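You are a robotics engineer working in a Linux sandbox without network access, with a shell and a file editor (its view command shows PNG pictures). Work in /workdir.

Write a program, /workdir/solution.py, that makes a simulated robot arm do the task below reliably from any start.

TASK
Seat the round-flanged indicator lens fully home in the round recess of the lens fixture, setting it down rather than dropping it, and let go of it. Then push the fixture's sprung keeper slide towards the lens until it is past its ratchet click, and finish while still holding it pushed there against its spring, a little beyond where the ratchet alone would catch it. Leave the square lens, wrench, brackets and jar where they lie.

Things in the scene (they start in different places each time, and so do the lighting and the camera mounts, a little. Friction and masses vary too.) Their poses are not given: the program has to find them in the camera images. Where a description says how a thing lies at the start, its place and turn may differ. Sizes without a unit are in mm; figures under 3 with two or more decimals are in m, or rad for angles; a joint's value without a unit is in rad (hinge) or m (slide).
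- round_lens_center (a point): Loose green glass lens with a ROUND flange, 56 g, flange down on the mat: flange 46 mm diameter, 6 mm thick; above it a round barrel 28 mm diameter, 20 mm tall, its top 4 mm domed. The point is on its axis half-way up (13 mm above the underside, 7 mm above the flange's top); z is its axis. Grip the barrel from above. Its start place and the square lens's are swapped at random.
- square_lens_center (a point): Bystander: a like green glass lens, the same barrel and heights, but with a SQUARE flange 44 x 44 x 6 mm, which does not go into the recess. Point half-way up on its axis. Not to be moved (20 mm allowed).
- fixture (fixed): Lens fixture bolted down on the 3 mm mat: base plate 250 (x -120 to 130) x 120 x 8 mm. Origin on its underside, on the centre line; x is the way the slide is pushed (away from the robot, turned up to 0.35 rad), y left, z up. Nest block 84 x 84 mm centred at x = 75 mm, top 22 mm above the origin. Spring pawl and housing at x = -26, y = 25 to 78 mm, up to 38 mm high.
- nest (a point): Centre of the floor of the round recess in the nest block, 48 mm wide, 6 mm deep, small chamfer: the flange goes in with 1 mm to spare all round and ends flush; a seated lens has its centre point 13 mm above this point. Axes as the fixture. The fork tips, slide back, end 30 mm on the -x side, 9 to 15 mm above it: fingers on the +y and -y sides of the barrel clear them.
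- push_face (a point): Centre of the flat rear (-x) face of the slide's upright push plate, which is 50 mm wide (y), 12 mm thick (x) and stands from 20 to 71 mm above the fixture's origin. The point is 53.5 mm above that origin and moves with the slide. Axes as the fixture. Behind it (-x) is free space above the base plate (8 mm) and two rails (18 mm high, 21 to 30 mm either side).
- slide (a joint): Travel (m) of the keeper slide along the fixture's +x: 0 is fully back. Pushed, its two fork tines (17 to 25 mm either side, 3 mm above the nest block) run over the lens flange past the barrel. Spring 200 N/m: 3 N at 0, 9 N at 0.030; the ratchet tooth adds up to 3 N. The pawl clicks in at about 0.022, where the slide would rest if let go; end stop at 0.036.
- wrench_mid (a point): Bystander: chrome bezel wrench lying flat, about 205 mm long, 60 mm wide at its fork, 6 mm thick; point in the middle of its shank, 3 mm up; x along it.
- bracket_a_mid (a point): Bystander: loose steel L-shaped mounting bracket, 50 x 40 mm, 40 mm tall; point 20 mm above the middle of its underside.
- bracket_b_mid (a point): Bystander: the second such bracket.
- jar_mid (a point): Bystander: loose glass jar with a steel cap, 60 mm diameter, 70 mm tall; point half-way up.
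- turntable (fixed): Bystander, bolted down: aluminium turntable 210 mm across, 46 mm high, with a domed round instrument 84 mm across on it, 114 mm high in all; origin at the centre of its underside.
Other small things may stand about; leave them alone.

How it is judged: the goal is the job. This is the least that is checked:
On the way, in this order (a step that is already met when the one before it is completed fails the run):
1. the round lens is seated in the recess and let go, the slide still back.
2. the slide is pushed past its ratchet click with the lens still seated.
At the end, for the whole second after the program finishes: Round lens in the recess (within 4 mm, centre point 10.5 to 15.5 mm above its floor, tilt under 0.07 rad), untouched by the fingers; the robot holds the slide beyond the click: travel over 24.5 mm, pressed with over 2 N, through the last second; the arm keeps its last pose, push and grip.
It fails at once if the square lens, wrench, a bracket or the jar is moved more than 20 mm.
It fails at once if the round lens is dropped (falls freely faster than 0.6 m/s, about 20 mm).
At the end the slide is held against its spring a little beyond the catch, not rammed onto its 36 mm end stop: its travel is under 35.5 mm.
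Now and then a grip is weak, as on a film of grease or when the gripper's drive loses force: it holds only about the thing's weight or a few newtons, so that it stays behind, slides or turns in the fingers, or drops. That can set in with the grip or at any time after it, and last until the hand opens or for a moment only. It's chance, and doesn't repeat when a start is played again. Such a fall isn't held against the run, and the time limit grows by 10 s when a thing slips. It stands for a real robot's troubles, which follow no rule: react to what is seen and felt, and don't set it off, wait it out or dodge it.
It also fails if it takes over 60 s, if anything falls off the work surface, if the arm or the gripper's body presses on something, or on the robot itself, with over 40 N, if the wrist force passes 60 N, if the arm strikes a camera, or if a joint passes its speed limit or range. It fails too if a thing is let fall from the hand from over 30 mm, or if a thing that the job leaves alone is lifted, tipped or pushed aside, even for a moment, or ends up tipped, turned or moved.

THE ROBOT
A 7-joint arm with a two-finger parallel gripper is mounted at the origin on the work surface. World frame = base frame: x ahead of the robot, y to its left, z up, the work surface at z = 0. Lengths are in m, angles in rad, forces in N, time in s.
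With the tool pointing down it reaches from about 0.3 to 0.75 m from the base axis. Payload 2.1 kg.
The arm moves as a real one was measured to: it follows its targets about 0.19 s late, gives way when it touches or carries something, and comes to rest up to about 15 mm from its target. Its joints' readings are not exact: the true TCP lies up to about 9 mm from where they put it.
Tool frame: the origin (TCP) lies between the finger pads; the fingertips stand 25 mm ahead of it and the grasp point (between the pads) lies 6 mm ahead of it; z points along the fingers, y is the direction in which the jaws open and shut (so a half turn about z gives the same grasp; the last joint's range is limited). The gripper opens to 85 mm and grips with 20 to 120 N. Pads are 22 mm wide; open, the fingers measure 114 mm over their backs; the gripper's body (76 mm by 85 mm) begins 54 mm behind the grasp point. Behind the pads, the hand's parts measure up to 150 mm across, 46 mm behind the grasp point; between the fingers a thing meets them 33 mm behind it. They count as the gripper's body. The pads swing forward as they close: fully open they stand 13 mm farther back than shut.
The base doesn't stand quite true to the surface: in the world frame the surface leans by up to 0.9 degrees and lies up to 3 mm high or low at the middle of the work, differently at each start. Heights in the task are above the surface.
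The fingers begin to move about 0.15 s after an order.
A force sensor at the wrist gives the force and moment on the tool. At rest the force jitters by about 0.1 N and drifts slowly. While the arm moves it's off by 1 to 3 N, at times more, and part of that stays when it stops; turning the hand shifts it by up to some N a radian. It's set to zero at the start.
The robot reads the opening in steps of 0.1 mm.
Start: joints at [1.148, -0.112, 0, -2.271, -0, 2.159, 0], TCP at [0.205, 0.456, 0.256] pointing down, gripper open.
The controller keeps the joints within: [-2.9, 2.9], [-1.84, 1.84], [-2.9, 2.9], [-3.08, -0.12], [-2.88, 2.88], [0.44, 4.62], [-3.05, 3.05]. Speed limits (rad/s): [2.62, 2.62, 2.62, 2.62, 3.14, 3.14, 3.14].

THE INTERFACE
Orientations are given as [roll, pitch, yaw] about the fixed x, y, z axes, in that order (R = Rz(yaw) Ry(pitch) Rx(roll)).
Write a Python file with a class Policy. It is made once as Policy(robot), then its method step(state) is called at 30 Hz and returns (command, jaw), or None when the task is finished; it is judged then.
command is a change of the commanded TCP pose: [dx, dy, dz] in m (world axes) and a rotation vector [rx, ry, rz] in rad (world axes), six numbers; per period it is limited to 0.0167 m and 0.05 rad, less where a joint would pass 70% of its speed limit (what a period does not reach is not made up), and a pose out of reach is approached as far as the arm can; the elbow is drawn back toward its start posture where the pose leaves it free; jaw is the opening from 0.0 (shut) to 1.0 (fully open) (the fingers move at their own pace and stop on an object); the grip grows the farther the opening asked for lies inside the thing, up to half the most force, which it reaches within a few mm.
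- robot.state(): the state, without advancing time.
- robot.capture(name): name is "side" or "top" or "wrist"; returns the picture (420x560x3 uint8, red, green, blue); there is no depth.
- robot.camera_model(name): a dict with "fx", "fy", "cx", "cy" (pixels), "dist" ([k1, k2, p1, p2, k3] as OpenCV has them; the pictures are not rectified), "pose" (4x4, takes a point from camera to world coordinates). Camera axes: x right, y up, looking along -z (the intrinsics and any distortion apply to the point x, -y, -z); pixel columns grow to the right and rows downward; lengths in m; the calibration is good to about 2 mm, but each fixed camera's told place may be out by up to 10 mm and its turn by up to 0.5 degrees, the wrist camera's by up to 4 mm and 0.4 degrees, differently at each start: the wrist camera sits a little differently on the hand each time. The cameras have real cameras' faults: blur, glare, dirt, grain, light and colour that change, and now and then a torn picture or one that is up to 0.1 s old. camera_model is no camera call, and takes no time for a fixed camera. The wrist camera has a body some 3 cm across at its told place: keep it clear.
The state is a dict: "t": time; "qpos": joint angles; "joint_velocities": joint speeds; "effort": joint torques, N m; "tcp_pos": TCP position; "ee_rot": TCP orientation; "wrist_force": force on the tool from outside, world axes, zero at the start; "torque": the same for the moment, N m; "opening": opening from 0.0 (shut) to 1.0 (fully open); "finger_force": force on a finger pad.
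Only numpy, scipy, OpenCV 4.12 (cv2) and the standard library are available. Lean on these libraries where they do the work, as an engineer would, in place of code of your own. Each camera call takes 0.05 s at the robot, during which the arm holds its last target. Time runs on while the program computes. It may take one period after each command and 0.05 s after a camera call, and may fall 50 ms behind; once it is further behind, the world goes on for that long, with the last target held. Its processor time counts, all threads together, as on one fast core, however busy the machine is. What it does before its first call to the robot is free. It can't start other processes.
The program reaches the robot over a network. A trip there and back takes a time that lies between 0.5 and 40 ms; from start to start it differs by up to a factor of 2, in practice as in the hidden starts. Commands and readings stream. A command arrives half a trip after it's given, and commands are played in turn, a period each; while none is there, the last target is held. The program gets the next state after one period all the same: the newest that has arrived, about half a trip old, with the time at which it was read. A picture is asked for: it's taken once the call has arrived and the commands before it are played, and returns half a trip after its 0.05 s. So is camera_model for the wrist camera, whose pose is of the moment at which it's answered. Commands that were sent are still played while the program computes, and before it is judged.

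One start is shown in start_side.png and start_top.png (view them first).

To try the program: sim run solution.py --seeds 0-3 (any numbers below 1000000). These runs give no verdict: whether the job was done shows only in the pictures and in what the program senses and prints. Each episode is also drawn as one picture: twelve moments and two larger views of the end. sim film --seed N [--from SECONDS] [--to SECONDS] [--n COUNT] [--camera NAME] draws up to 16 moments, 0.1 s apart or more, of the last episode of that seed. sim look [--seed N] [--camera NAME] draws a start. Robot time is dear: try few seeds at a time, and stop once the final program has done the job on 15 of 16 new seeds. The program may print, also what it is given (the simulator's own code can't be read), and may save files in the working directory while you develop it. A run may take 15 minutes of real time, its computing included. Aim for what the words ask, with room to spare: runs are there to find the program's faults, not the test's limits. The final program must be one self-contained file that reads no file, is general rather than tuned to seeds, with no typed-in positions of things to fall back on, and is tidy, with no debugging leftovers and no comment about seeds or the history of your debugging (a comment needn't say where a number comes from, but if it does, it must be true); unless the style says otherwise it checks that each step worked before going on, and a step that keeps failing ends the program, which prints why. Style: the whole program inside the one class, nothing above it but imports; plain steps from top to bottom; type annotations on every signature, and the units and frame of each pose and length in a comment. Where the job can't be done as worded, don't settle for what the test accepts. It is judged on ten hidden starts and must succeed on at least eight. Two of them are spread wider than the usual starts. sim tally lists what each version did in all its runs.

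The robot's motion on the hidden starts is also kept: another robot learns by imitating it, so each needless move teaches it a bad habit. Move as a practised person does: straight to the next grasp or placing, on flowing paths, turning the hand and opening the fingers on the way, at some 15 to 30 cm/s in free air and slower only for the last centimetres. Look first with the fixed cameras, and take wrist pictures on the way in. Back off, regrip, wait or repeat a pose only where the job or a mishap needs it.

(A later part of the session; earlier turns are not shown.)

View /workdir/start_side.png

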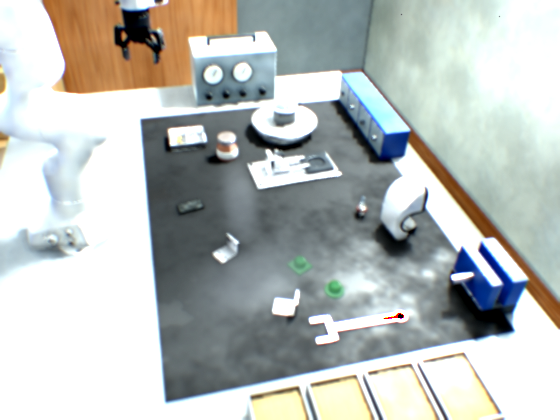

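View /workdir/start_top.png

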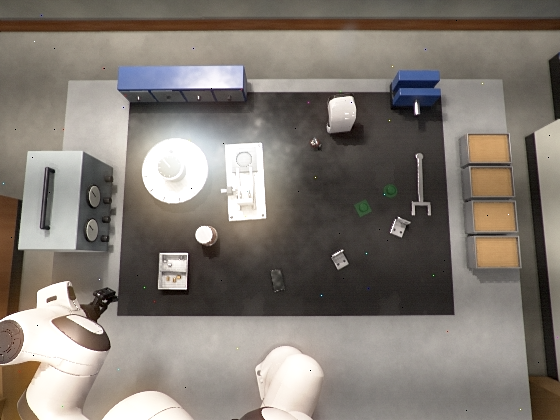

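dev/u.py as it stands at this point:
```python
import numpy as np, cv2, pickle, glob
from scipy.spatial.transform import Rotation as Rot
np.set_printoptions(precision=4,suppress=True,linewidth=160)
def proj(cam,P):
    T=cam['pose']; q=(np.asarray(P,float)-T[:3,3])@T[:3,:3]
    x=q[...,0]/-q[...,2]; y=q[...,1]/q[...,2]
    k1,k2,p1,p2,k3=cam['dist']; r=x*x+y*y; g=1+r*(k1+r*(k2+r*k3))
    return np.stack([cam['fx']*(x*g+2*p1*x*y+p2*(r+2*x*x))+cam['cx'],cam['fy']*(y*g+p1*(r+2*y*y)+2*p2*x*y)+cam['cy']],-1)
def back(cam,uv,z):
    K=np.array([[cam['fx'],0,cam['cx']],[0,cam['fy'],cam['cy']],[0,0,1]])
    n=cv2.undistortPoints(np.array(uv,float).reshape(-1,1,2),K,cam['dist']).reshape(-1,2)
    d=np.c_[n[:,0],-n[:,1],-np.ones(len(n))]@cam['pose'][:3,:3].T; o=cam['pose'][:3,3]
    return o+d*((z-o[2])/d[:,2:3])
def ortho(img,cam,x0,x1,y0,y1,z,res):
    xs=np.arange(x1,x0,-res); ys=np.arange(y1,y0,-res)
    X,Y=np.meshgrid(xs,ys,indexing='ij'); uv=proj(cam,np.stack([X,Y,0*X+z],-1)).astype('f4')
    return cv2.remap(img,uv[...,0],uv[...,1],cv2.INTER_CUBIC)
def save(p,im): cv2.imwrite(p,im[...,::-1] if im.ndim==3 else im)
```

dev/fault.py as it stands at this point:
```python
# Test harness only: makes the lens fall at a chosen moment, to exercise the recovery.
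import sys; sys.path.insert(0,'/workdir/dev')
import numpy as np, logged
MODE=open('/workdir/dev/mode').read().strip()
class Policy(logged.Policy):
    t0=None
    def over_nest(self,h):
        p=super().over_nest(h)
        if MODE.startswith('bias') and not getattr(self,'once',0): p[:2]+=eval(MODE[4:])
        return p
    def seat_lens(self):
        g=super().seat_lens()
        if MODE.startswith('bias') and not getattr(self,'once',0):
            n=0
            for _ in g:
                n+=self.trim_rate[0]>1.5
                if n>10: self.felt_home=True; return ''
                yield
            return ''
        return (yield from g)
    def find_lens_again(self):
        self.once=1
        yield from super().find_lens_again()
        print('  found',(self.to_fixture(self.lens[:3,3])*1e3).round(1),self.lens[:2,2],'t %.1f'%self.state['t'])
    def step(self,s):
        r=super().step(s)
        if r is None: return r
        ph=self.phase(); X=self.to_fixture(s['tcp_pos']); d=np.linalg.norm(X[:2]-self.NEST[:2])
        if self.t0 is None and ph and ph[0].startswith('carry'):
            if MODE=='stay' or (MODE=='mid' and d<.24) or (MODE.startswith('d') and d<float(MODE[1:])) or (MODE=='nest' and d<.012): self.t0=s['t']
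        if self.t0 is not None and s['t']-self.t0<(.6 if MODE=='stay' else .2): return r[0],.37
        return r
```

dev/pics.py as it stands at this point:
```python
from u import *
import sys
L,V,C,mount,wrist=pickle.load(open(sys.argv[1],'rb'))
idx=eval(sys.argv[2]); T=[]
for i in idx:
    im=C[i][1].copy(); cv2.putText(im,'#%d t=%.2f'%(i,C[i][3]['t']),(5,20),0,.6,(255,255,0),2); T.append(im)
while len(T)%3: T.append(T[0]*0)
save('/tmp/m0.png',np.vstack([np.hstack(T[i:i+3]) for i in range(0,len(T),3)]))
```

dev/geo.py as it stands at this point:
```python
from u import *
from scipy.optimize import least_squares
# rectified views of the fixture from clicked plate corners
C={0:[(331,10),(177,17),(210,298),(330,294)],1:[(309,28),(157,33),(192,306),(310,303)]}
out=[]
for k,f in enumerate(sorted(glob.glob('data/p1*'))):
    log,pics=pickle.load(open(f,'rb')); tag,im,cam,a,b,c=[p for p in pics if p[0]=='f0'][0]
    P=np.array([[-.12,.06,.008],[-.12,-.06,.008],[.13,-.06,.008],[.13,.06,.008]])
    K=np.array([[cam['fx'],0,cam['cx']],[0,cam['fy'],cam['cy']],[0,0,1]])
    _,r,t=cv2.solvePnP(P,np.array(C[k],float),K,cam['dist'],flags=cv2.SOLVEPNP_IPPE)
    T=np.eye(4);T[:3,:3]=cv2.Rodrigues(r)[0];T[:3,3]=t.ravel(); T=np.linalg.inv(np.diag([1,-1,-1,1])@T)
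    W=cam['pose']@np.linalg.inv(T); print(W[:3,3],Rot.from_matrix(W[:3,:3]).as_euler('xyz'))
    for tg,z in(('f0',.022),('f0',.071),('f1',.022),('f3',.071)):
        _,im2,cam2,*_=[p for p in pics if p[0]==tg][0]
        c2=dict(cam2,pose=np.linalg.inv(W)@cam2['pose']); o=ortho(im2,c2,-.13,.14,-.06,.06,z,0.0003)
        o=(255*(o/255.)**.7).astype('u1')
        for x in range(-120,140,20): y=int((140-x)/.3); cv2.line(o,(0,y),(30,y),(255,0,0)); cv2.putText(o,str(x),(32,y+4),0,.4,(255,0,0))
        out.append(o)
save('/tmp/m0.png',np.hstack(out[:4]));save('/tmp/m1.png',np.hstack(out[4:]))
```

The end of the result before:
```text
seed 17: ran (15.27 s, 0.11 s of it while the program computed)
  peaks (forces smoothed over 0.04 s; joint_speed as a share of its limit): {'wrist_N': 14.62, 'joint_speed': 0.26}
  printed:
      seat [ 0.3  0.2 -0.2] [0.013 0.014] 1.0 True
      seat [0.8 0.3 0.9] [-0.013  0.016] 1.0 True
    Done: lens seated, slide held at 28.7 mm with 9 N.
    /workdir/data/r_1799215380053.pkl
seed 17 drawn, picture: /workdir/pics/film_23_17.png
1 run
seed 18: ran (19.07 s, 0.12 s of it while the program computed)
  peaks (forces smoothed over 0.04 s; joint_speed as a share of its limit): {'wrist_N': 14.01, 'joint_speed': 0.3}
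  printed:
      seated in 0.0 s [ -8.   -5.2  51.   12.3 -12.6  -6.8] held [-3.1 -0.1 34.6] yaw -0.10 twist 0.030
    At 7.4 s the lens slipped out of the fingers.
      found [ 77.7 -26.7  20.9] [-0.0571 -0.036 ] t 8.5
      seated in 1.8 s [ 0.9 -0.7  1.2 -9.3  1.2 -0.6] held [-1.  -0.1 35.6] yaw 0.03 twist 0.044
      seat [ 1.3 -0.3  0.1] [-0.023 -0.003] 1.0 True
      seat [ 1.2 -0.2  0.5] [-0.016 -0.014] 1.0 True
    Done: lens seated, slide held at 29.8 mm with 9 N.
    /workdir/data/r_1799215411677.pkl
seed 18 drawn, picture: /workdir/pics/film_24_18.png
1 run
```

```bash
cd /workdir; set -f; echo "bias[-.0085,0]" > dev/mode; sim run dev/fault.py --seeds 19; set +f; python3 - <<'E'
import sys; sys.path.insert(0,'/workdir/dev')
from u import *
L=pickle.load(open('/workdir/data/r_1799215380053.pkl','rb'))[0]
t=np.array([l['s']['t'] for l in L]); p=np.array([l['s']['tcp_pos'] for l in L]); v=np.linalg.norm(np.gradient(p,t,axis=0),axis=1)
im=np.full((400,1500,3),255,'u1')
for y in range(0,40,5): cv2.line(im,(0,390-y*10),(1500,390-y*10),(220,220,220)); cv2.putText(im,'%d'%y,(0,388-y*10),0,.4,(0,0,0))
cv2.polylines(im,[np.c_[t*100,390-v*1000].astype('i4')],False,(0,0,255),2); cv2.polylines(im,[np.c_[t*100,390-p[:,2]*1000].astype('i4')],False,(0,160,0),1)
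last=None
for l in L:
    n=l['ph'][0].split(':')[0] if l['ph'] else last
    if n!=last: x=int(l['s']['t']*100); cv2.line(im,(x,0),(x,400),(150,150,150)); cv2.putText(im,n,(x+2,15),0,.45,(0,0,0)); last=n
save('/tmp/m0.png',im)
E
```

View /tmp/m0.png

```text
seed 19: ran (18.74 s, 0.06 s of it while the program computed)
  peaks (forces smoothed over 0.04 s; joint_speed as a share of its limit): {'wrist_N': 14.42, 'joint_speed': 0.23}
  printed:
    At 5.9 s the lens slipped out of the fingers.
      found [ 134.5 -341.7    6.2] [0. 0.] t 7.0
      seated in 1.7 s [ 1.1 -0.1  0.8 -0.9 -3.2 -3.3] held [-1.2  2.2 37.6] yaw 0.00 twist 0.035
      seat [0.9 0.5 2.3] [-0.002 -0.041] 0.99 True
      seat [ 1.8  0.2 -0.1] [0.007 0.   ] 0.99 True
    Done: lens seated, slide held at 28.8 mm with 9 N.
    /workdir/data/r_1799215459065.pkl
seed 19 drawn, picture: /workdir/pics/film_25_19.png
1 run
```

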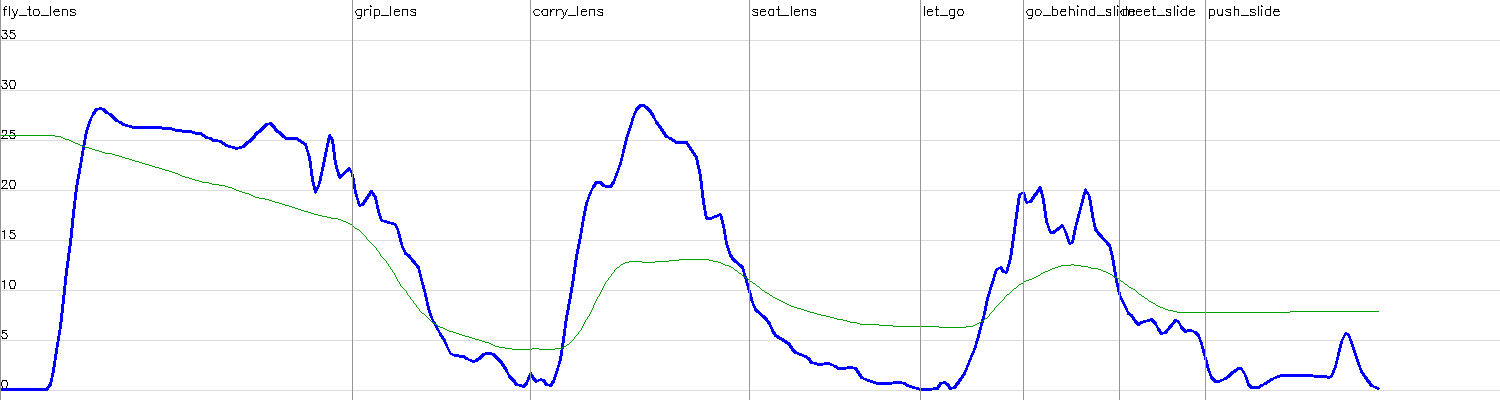

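```bash
cd /workdir; md5sum solution.py; sim run solution.py --seeds 1000-1007
```

```text
f4e4dbfb96a5d53d92891ba4dcb255ce  solution.py
seed 1000: ran (15.59 s)
  peaks (forces smoothed over 0.04 s; joint_speed as a share of its limit): {'wrist_N': 14.02, 'joint_speed': 0.28}
  printed:
    Done: lens seated, slide held at 29.3 mm with 10 N.
seed 1001: ran (15.12 s)
  peaks (forces smoothed over 0.04 s; joint_speed as a share of its limit): {'wrist_N': 14.58, 'joint_speed': 0.26}
  printed:
    Done: lens seated, slide held at 28.1 mm with 9 N.
seed 1002: ran (14.54 s)
  peaks (forces smoothed over 0.04 s; joint_speed as a share of its limit): {'wrist_N': 14.38, 'joint_speed': 0.26}
  printed:
    Done: lens seated, slide held at 28.8 mm with 10 N.
seed 1003: ran (14.82 s)
  peaks (forces smoothed over 0.04 s; joint_speed as a share of its limit): {'wrist_N': 14.67, 'joint_speed': 0.32}
  printed:
    Done: lens seated, slide held at 28.4 mm with 9 N.
seed 1004: ran (18.16 s)
  peaks (forces smoothed over 0.04 s; joint_speed as a share of its limit): {'wrist_N': 14.33, 'joint_speed': 0.31}
  printed:
    At 5.6 s the lens slipped out of the fingers.
    Done: lens seated, slide held at 28.6 mm with 10 N.
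seed 1005: ran (15.97 s)
  peaks (forces smoothed over 0.04 s; joint_speed as a share of its limit): {'wrist_N': 14.88, 'joint_speed': 0.27}
  printed:
    Done: lens seated, slide held at 28.6 mm with 9 N.
seed 1006: ran (16.31 s)
  peaks (forces smoothed over 0.04 s; joint_speed as a share of its limit): {'wrist_N': 14.21, 'joint_speed': 0.27}
  printed:
    Done: lens seated, slide held at 28.7 mm with 11 N.
seed 1007: ran (15.78 s)
  peaks (forces smoothed over 0.04 s; joint_speed as a share of its limit): {'wrist_N': 14.51, 'joint_speed': 0.26}
  printed:
    Done: lens seated, slide held at 28.8 mm with 9 N.
seed 1000 drawn, picture: /workdir/pics/film_33_1000.png
seed 1001 drawn, picture: /workdir/pics/film_33_1001.png
seed 1002 drawn, picture: /workdir/pics/film_33_1002.png
seed 1003 drawn, picture: /workdir/pics/film_33_1003.png
seed 1004 drawn, picture: /workdir/pics/film_33_1004.png
seed 1005 drawn, picture: /workdir/pics/film_33_1005.png
seed 1006 drawn, picture: /workdir/pics/film_33_1006.png
seed 1007 drawn, picture: /workdir/pics/film_33_1007.png
8 run
```

```bash
cd /workdir; sim film --seed 1004 --from 4.4 --to 14.5 --n 16 --camera wrist; sim film --seed 1000 --from 0 --to 15.5 --n 2 --camera top; sim film --seed 1000 --from 10.2 --to 10.6 --n 2 --camera wrist; python3 -c "
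import cv2,glob,os
for f in sorted(glob.glob('pics/*'),key=os.path.getmtime)[-3:]: print(f,cv2.imread(f).shape)"
```

```text
picture: /workdir/pics/part_0_1004.png
picture: /workdir/pics/part_1_1000.png
picture: /workdir/pics/part_2_1000.png
pics/part_0_1004.png (900, 1200, 3)
pics/part_1_1000.png (450, 1200, 3)
pics/part_2_1000.png (450, 1200, 3)
```

View /workdir/pics/part_0_1004.png

View /workdir/pics/part_1_1000.png

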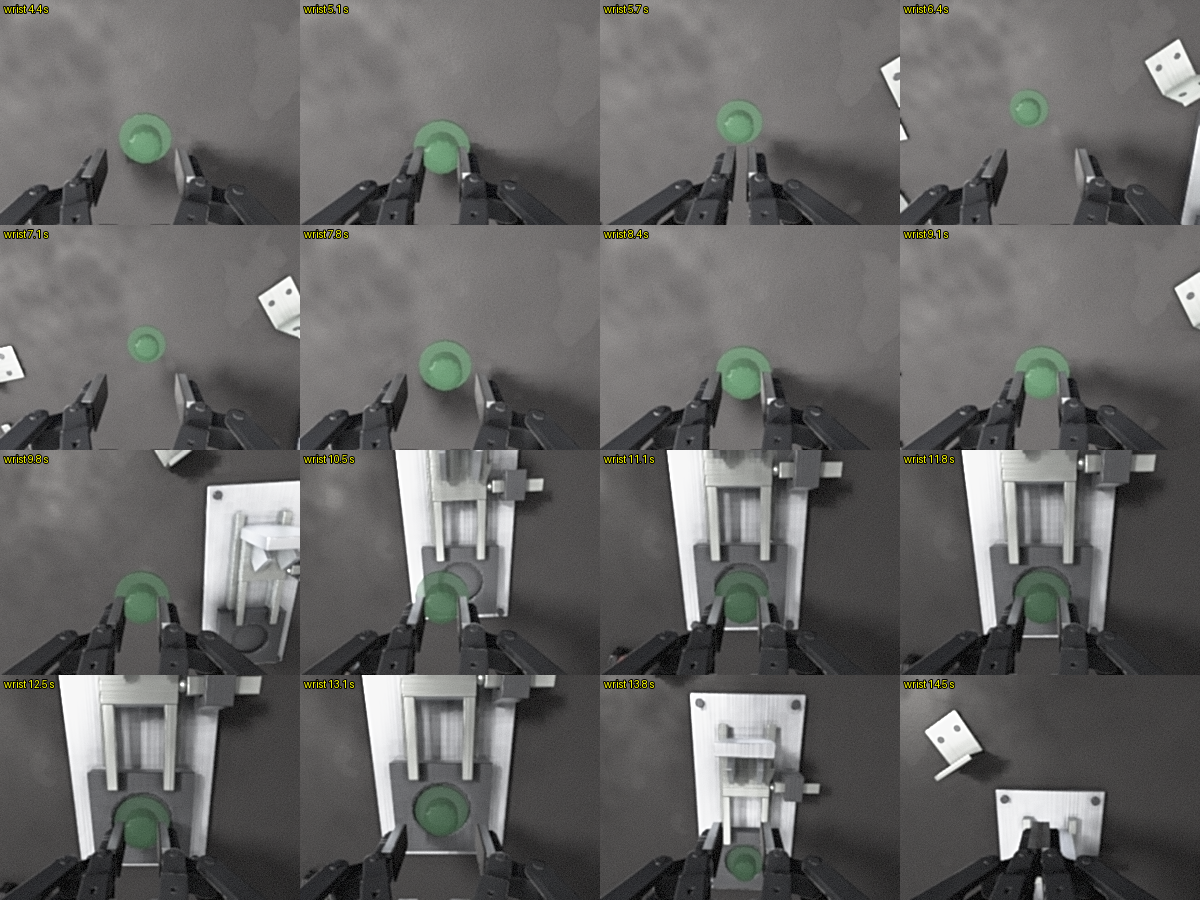

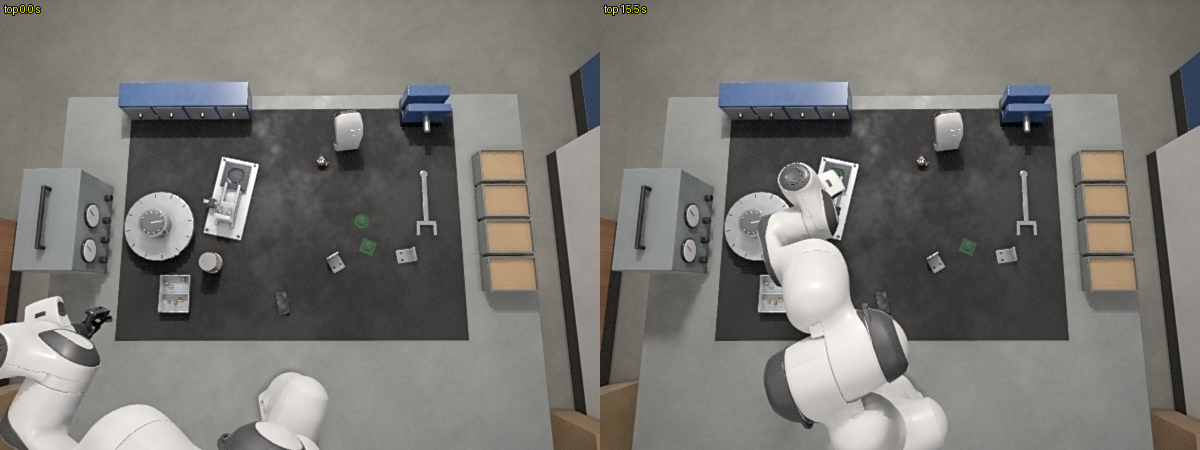

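```bash
cd /workdir; sim run solution.py --seeds 1008-1015 | grep -v drawn
```

```text
seed 1008: ran (16.44 s)
  peaks (forces smoothed over 0.04 s; joint_speed as a share of its limit): {'wrist_N': 14.03, 'joint_speed': 0.29}
  printed:
    Done: lens seated, slide held at 28.9 mm with 9 N.
seed 1009: ran (14.3 s)
  peaks (forces smoothed over 0.04 s; joint_speed as a share of its limit): {'wrist_N': 14.55, 'joint_speed': 0.25}
  printed:
    Done: lens seated, slide held at 28.8 mm with 10 N.
seed 1010: ran (15.92 s)
  peaks (forces smoothed over 0.04 s; joint_speed as a share of its limit): {'wrist_N': 14.46, 'joint_speed': 0.29}
  printed:
    Done: lens seated, slide held at 28.1 mm with 11 N.
seed 1011: ran (14.85 s)
  peaks (forces smoothed over 0.04 s; joint_speed as a share of its limit): {'wrist_N': 14.37, 'joint_speed': 0.27}
  printed:
    Done: lens seated, slide held at 29.0 mm with 9 N.
seed 1012: ran (15.82 s)
  peaks (forces smoothed over 0.04 s; joint_speed as a share of its limit): {'wrist_N': 15.02, 'joint_speed': 0.27}
  printed:
    Done: lens seated, slide held at 28.2 mm with 9 N.
seed 1013: ran (14.82 s)
  peaks (forces smoothed over 0.04 s; joint_speed as a share of its limit): {'wrist_N': 14.23, 'joint_speed': 0.32}
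  printed:
    Done: lens seated, slide held at 28.4 mm with 9 N.
seed 1014: ran (15.69 s, 0.05 s of it while the program computed)
  peaks (forces smoothed over 0.04 s; joint_speed as a share of its limit): {'wrist_N': 14.11, 'joint_speed': 0.27}
  printed:
    Done: lens seated, slide held at 29.1 mm with 11 N.
seed 1015: ran (17.76 s)
  peaks (forces smoothed over 0.04 s; joint_speed as a share of its limit): {'wrist_N': 14.22, 'joint_speed': 0.28}
  printed:
    Done: lens seated, slide held at 28.8 mm with 10 N.
8 run
```

```bash
cd /workdir; cat > dev/audit.py <<'E'
import subprocess,cv2,numpy as np,glob
T={1000:15.59,1001:15.12,1002:14.54,1003:14.82,1004:18.16,1005:15.97,1006:16.31,1007:15.78,1008:16.44,1009:14.3,1010:15.92,1011:14.85,1012:15.82,1013:14.82,1014:15.69,1015:17.76}
def film(s,a,b,c): return cv2.imread(subprocess.run(f'sim film --seed {s} --from {a} --to {b} --n 2 --camera {c}',shell=True,capture_output=True,text=True).stdout.split()[-1])
A=[];B=[]
for s,t in T.items():
    w=film(s,round(t-4.95,2),t-.05,'wrist'); a=np.hstack([w[150:370,180:400],w[150:370,780:1000]]); cv2.putText(a,str(s),(2,15),0,.5,(0,255,255)); A.append(a)
    d=[]
    for c in('top','side'):
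        p=film(s,0,t-.05,c); x=cv2.absdiff(cv2.GaussianBlur(p[:,:600],(0,0),1),cv2.GaussianBlur(p[:,600:],(0,0),1)).max(2); o=p[:,:600].copy(); o[x>14]=(o[x>14]*.4+[0,0,150]).astype('u1'); d.append(cv2.resize(o[90:390,110:510],(300,225),interpolation=cv2.INTER_AREA))
    b=np.hstack(d); cv2.putText(b,str(s),(2,15),0,.5,(0,255,255)); B.append(b)
cv2.imwrite('/tmp/m0.png',np.vstack([np.hstack(A[i:i+4]) for i in range(0,16,4)])); B+= [B[0]*0]*2
cv2.imwrite('/tmp/m1.png',np.vstack([np.hstack(B[i:i+3]) for i in range(0,18,3)]))
E
python3 dev/audit.py; sim tally | tail -30; md5sum solution.py
```

View /tmp/m0.png

View /tmp/m1.png

```text
version 1, dev/probe0.py: 2 runs, on seeds 0-1; peak wrist force 0 N, highest fall 0 mm, largest shift of a thing to be left alone 0 mm
version 2, dev/probe1.py: 2 runs, on seeds 1-2; peak wrist force 2 N, highest fall 0 mm, largest shift of a thing to be left alone 0 mm
version 3, dev/logged.py: 2 runs, on seeds 1-2; peak wrist force 17 N, highest fall 0 mm, largest shift of a thing to be left alone 0 mm
version 4, dev/logged.py: 4 runs, on seeds 1-4; peak wrist force 15 N, highest fall 0 mm, largest shift of a thing to be left alone 0 mm
version 5, dev/logged.py: 4 runs, on seeds 31,39,49,55; peak wrist force 15 N, highest fall 0 mm, largest shift of a thing to be left alone 0 mm
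version 6, dev/fault.py: 6 runs, on seeds 5-10; peak wrist force 15 N, highest fall 56 mm, largest shift of a thing to be left alone 0 mm
version 7, dev/fault.py: 2 runs, on seeds 12,14; peak wrist force 14 N, highest fall 52 mm, largest shift of a thing to be left alone 0 mm
version 8, dev/fault.py: 3 runs, on seeds 17-19; peak wrist force 15 N, highest fall 30 mm, largest shift of a thing to be left alone 0 mm
version 9, solution.py as it stands: 16 runs, on seeds 1000-1015; peak wrist force 15 N, highest fall 0 mm, largest shift of a thing to be left alone 0 mm
f4e4dbfb96a5d53d92891ba4dcb255ce  solution.py
```

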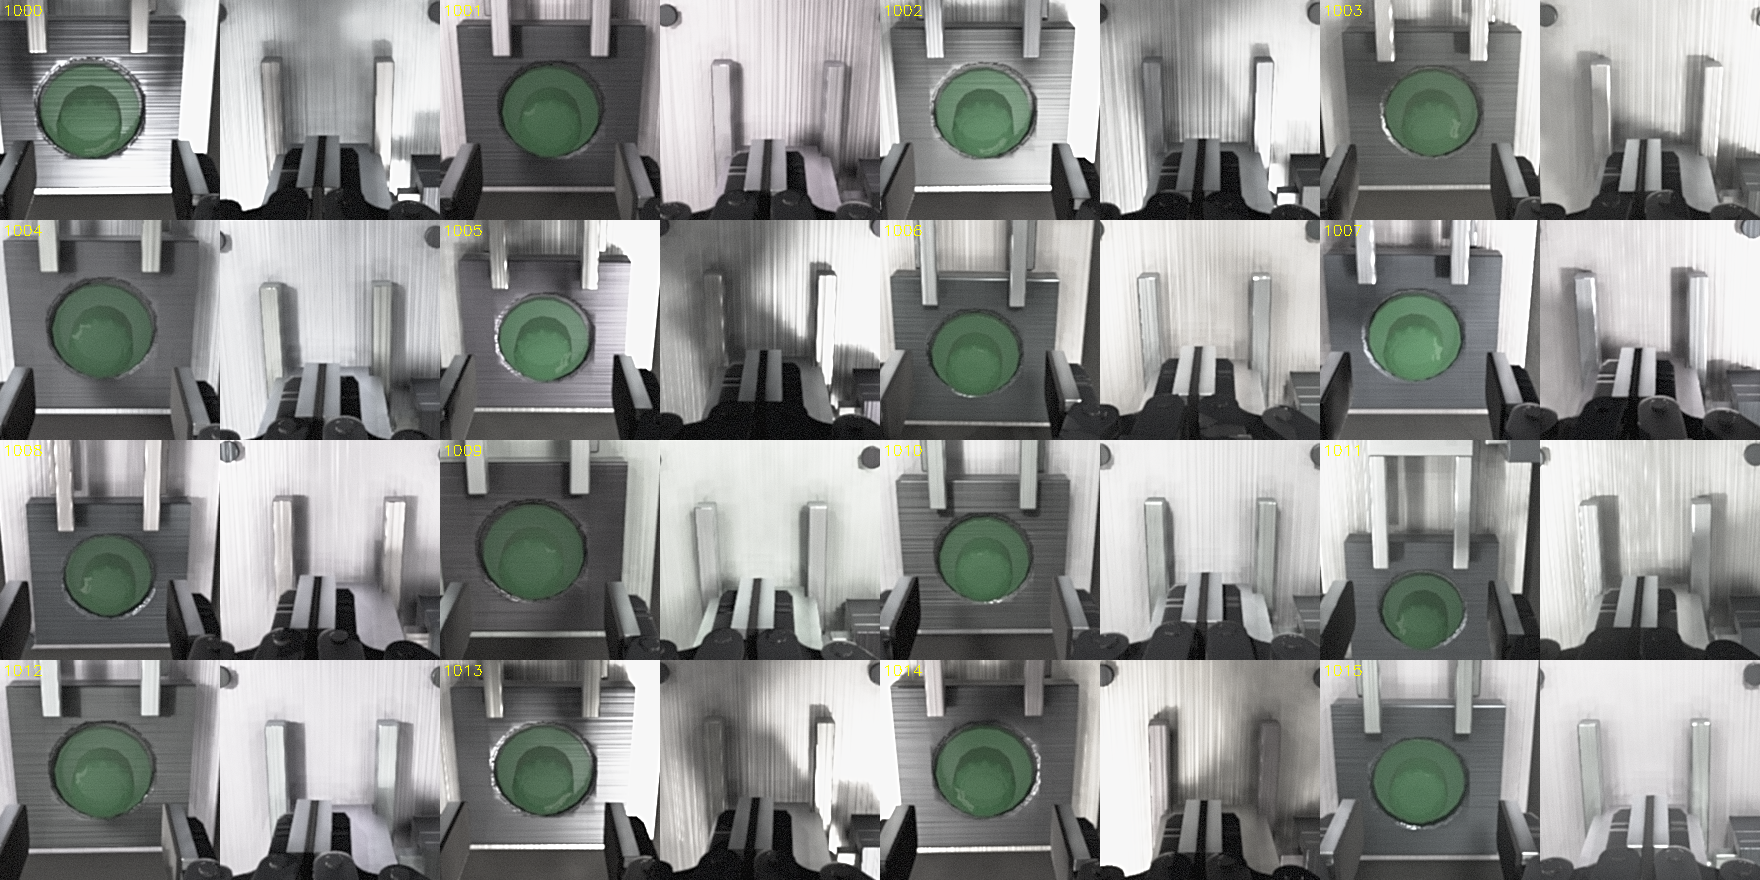

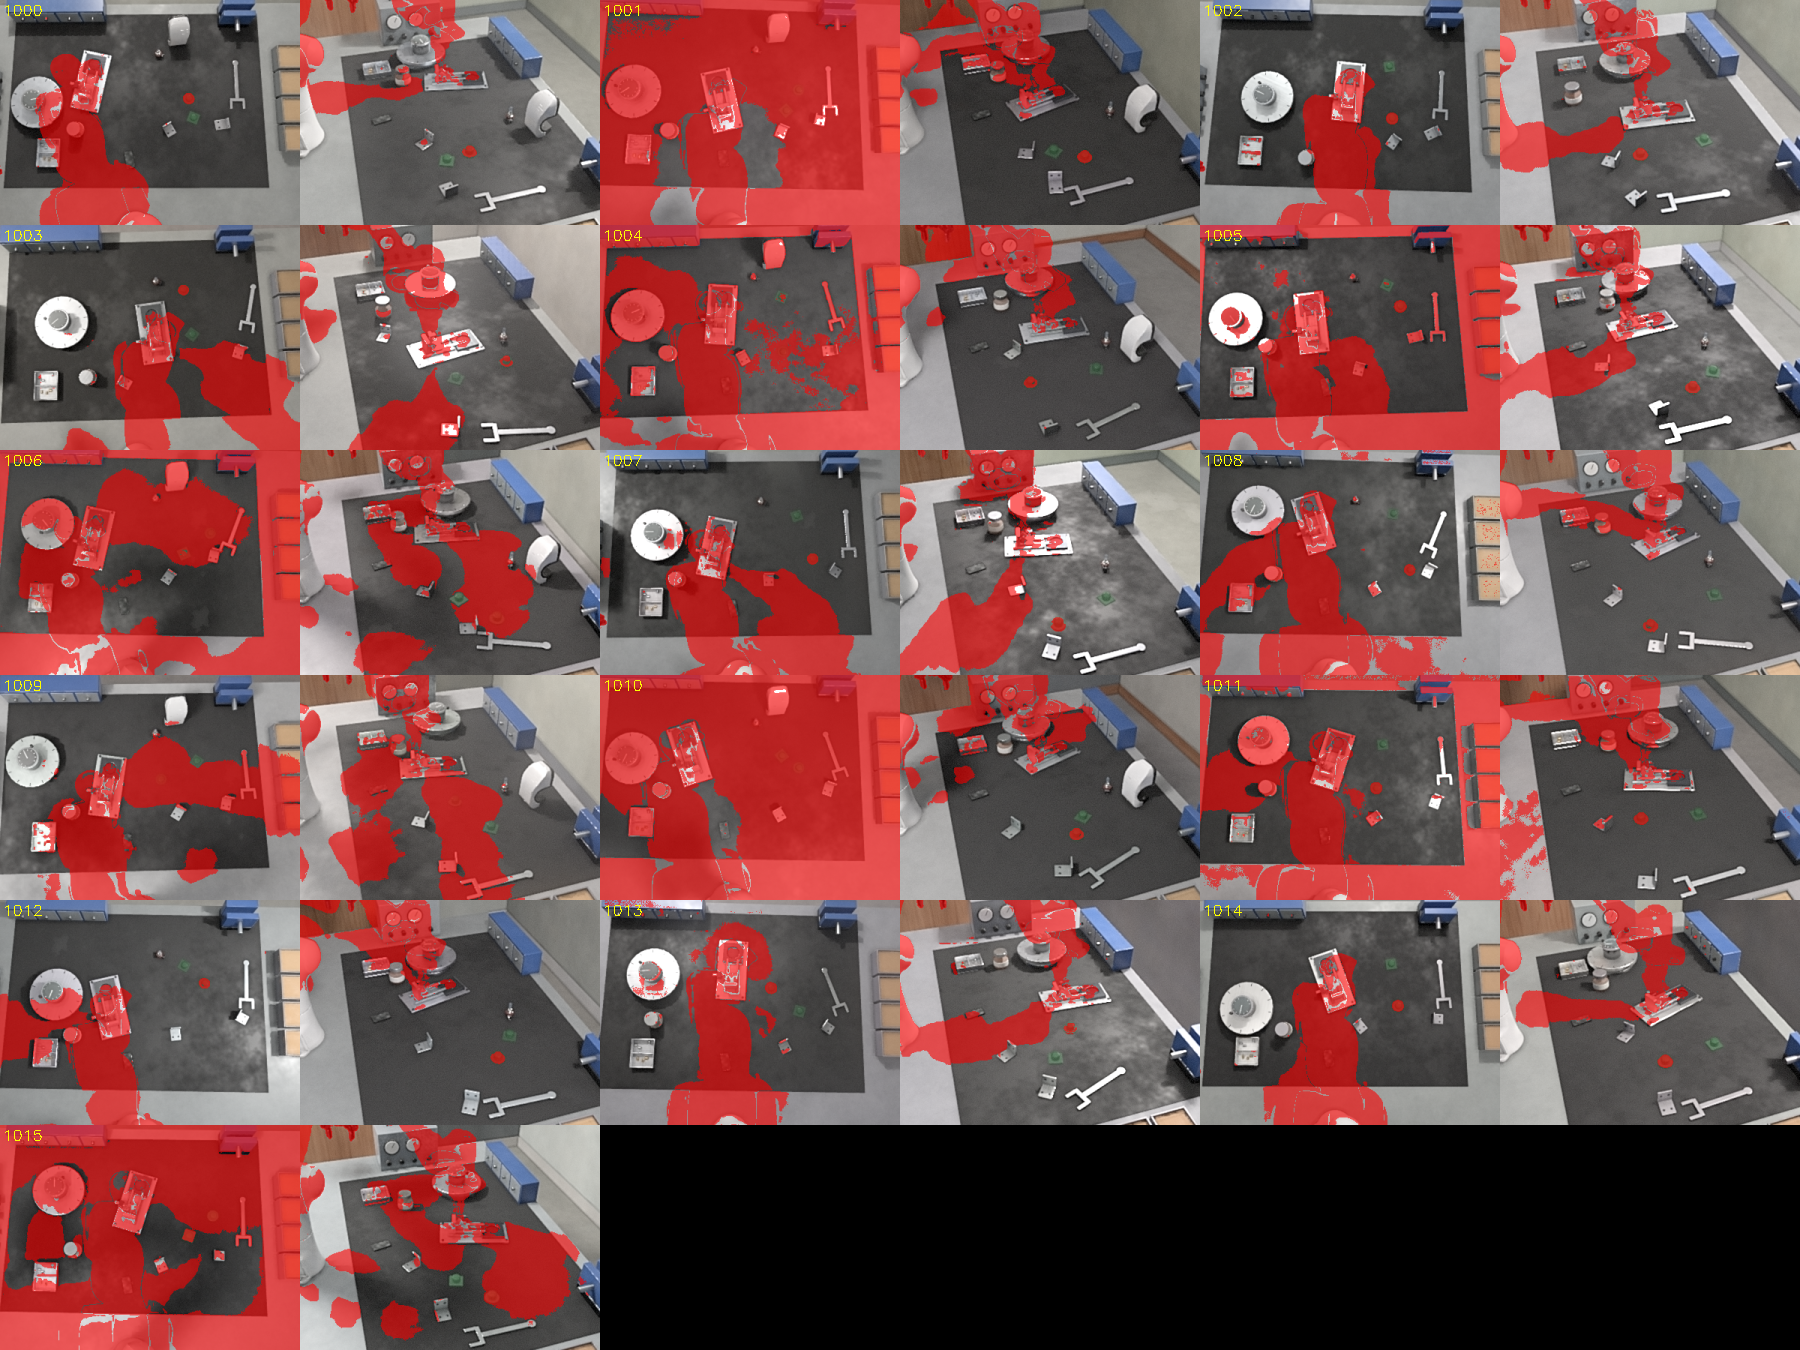

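```bash
cd /workdir; sim film --seed 1015 --from 4.0 --to 13 --n 16 --camera wrist; grep -nE "dbg|seed|print\(" solution.py
```

```text
picture: /workdir/pics/part_51_1015.png
99:            print(f"Stopped: {reason}.")
115:            print(f"At {self.state['t']:.1f} s {trouble}.")
311:        print(f"Done: lens seated, slide held at {1000 * travel():.1f} mm with {push:.0f} N.")
```

View /workdir/pics/part_51_1015.png

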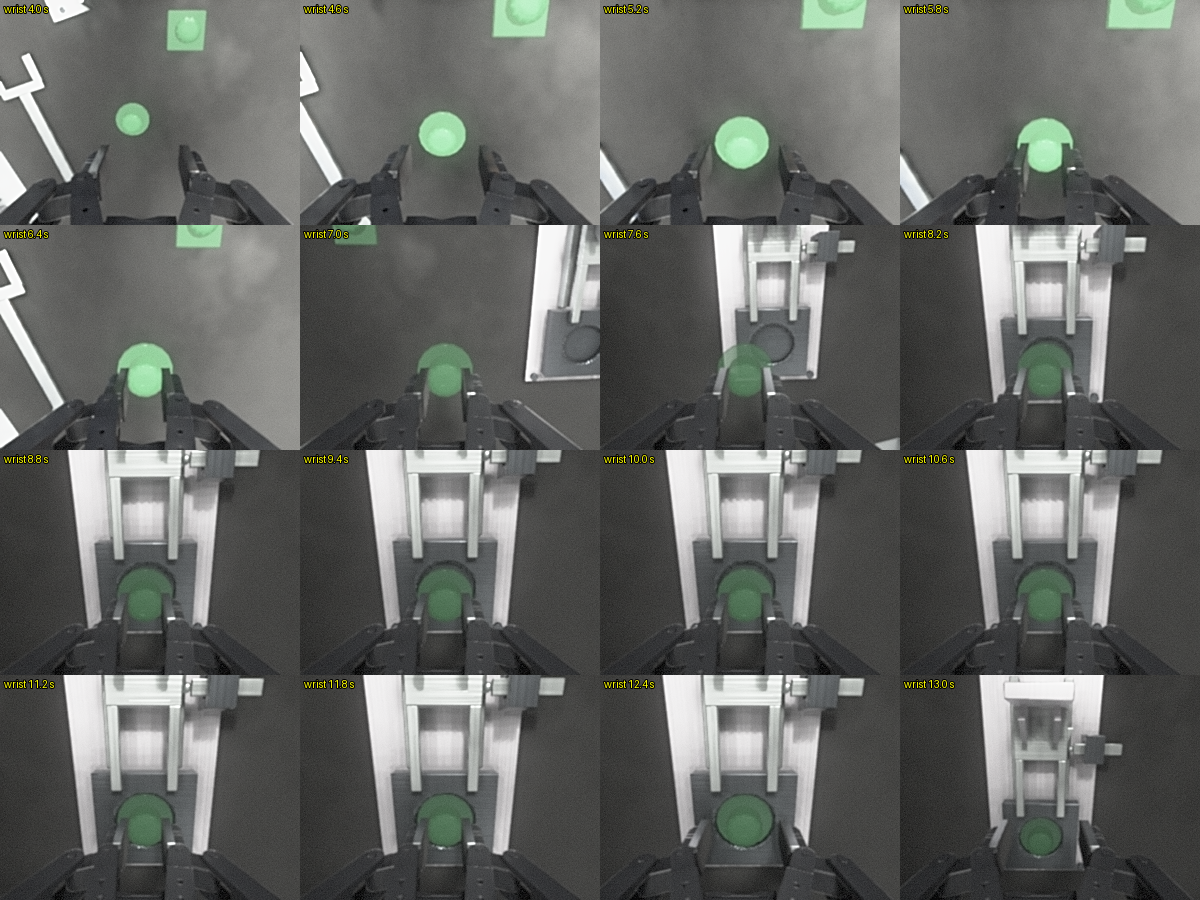

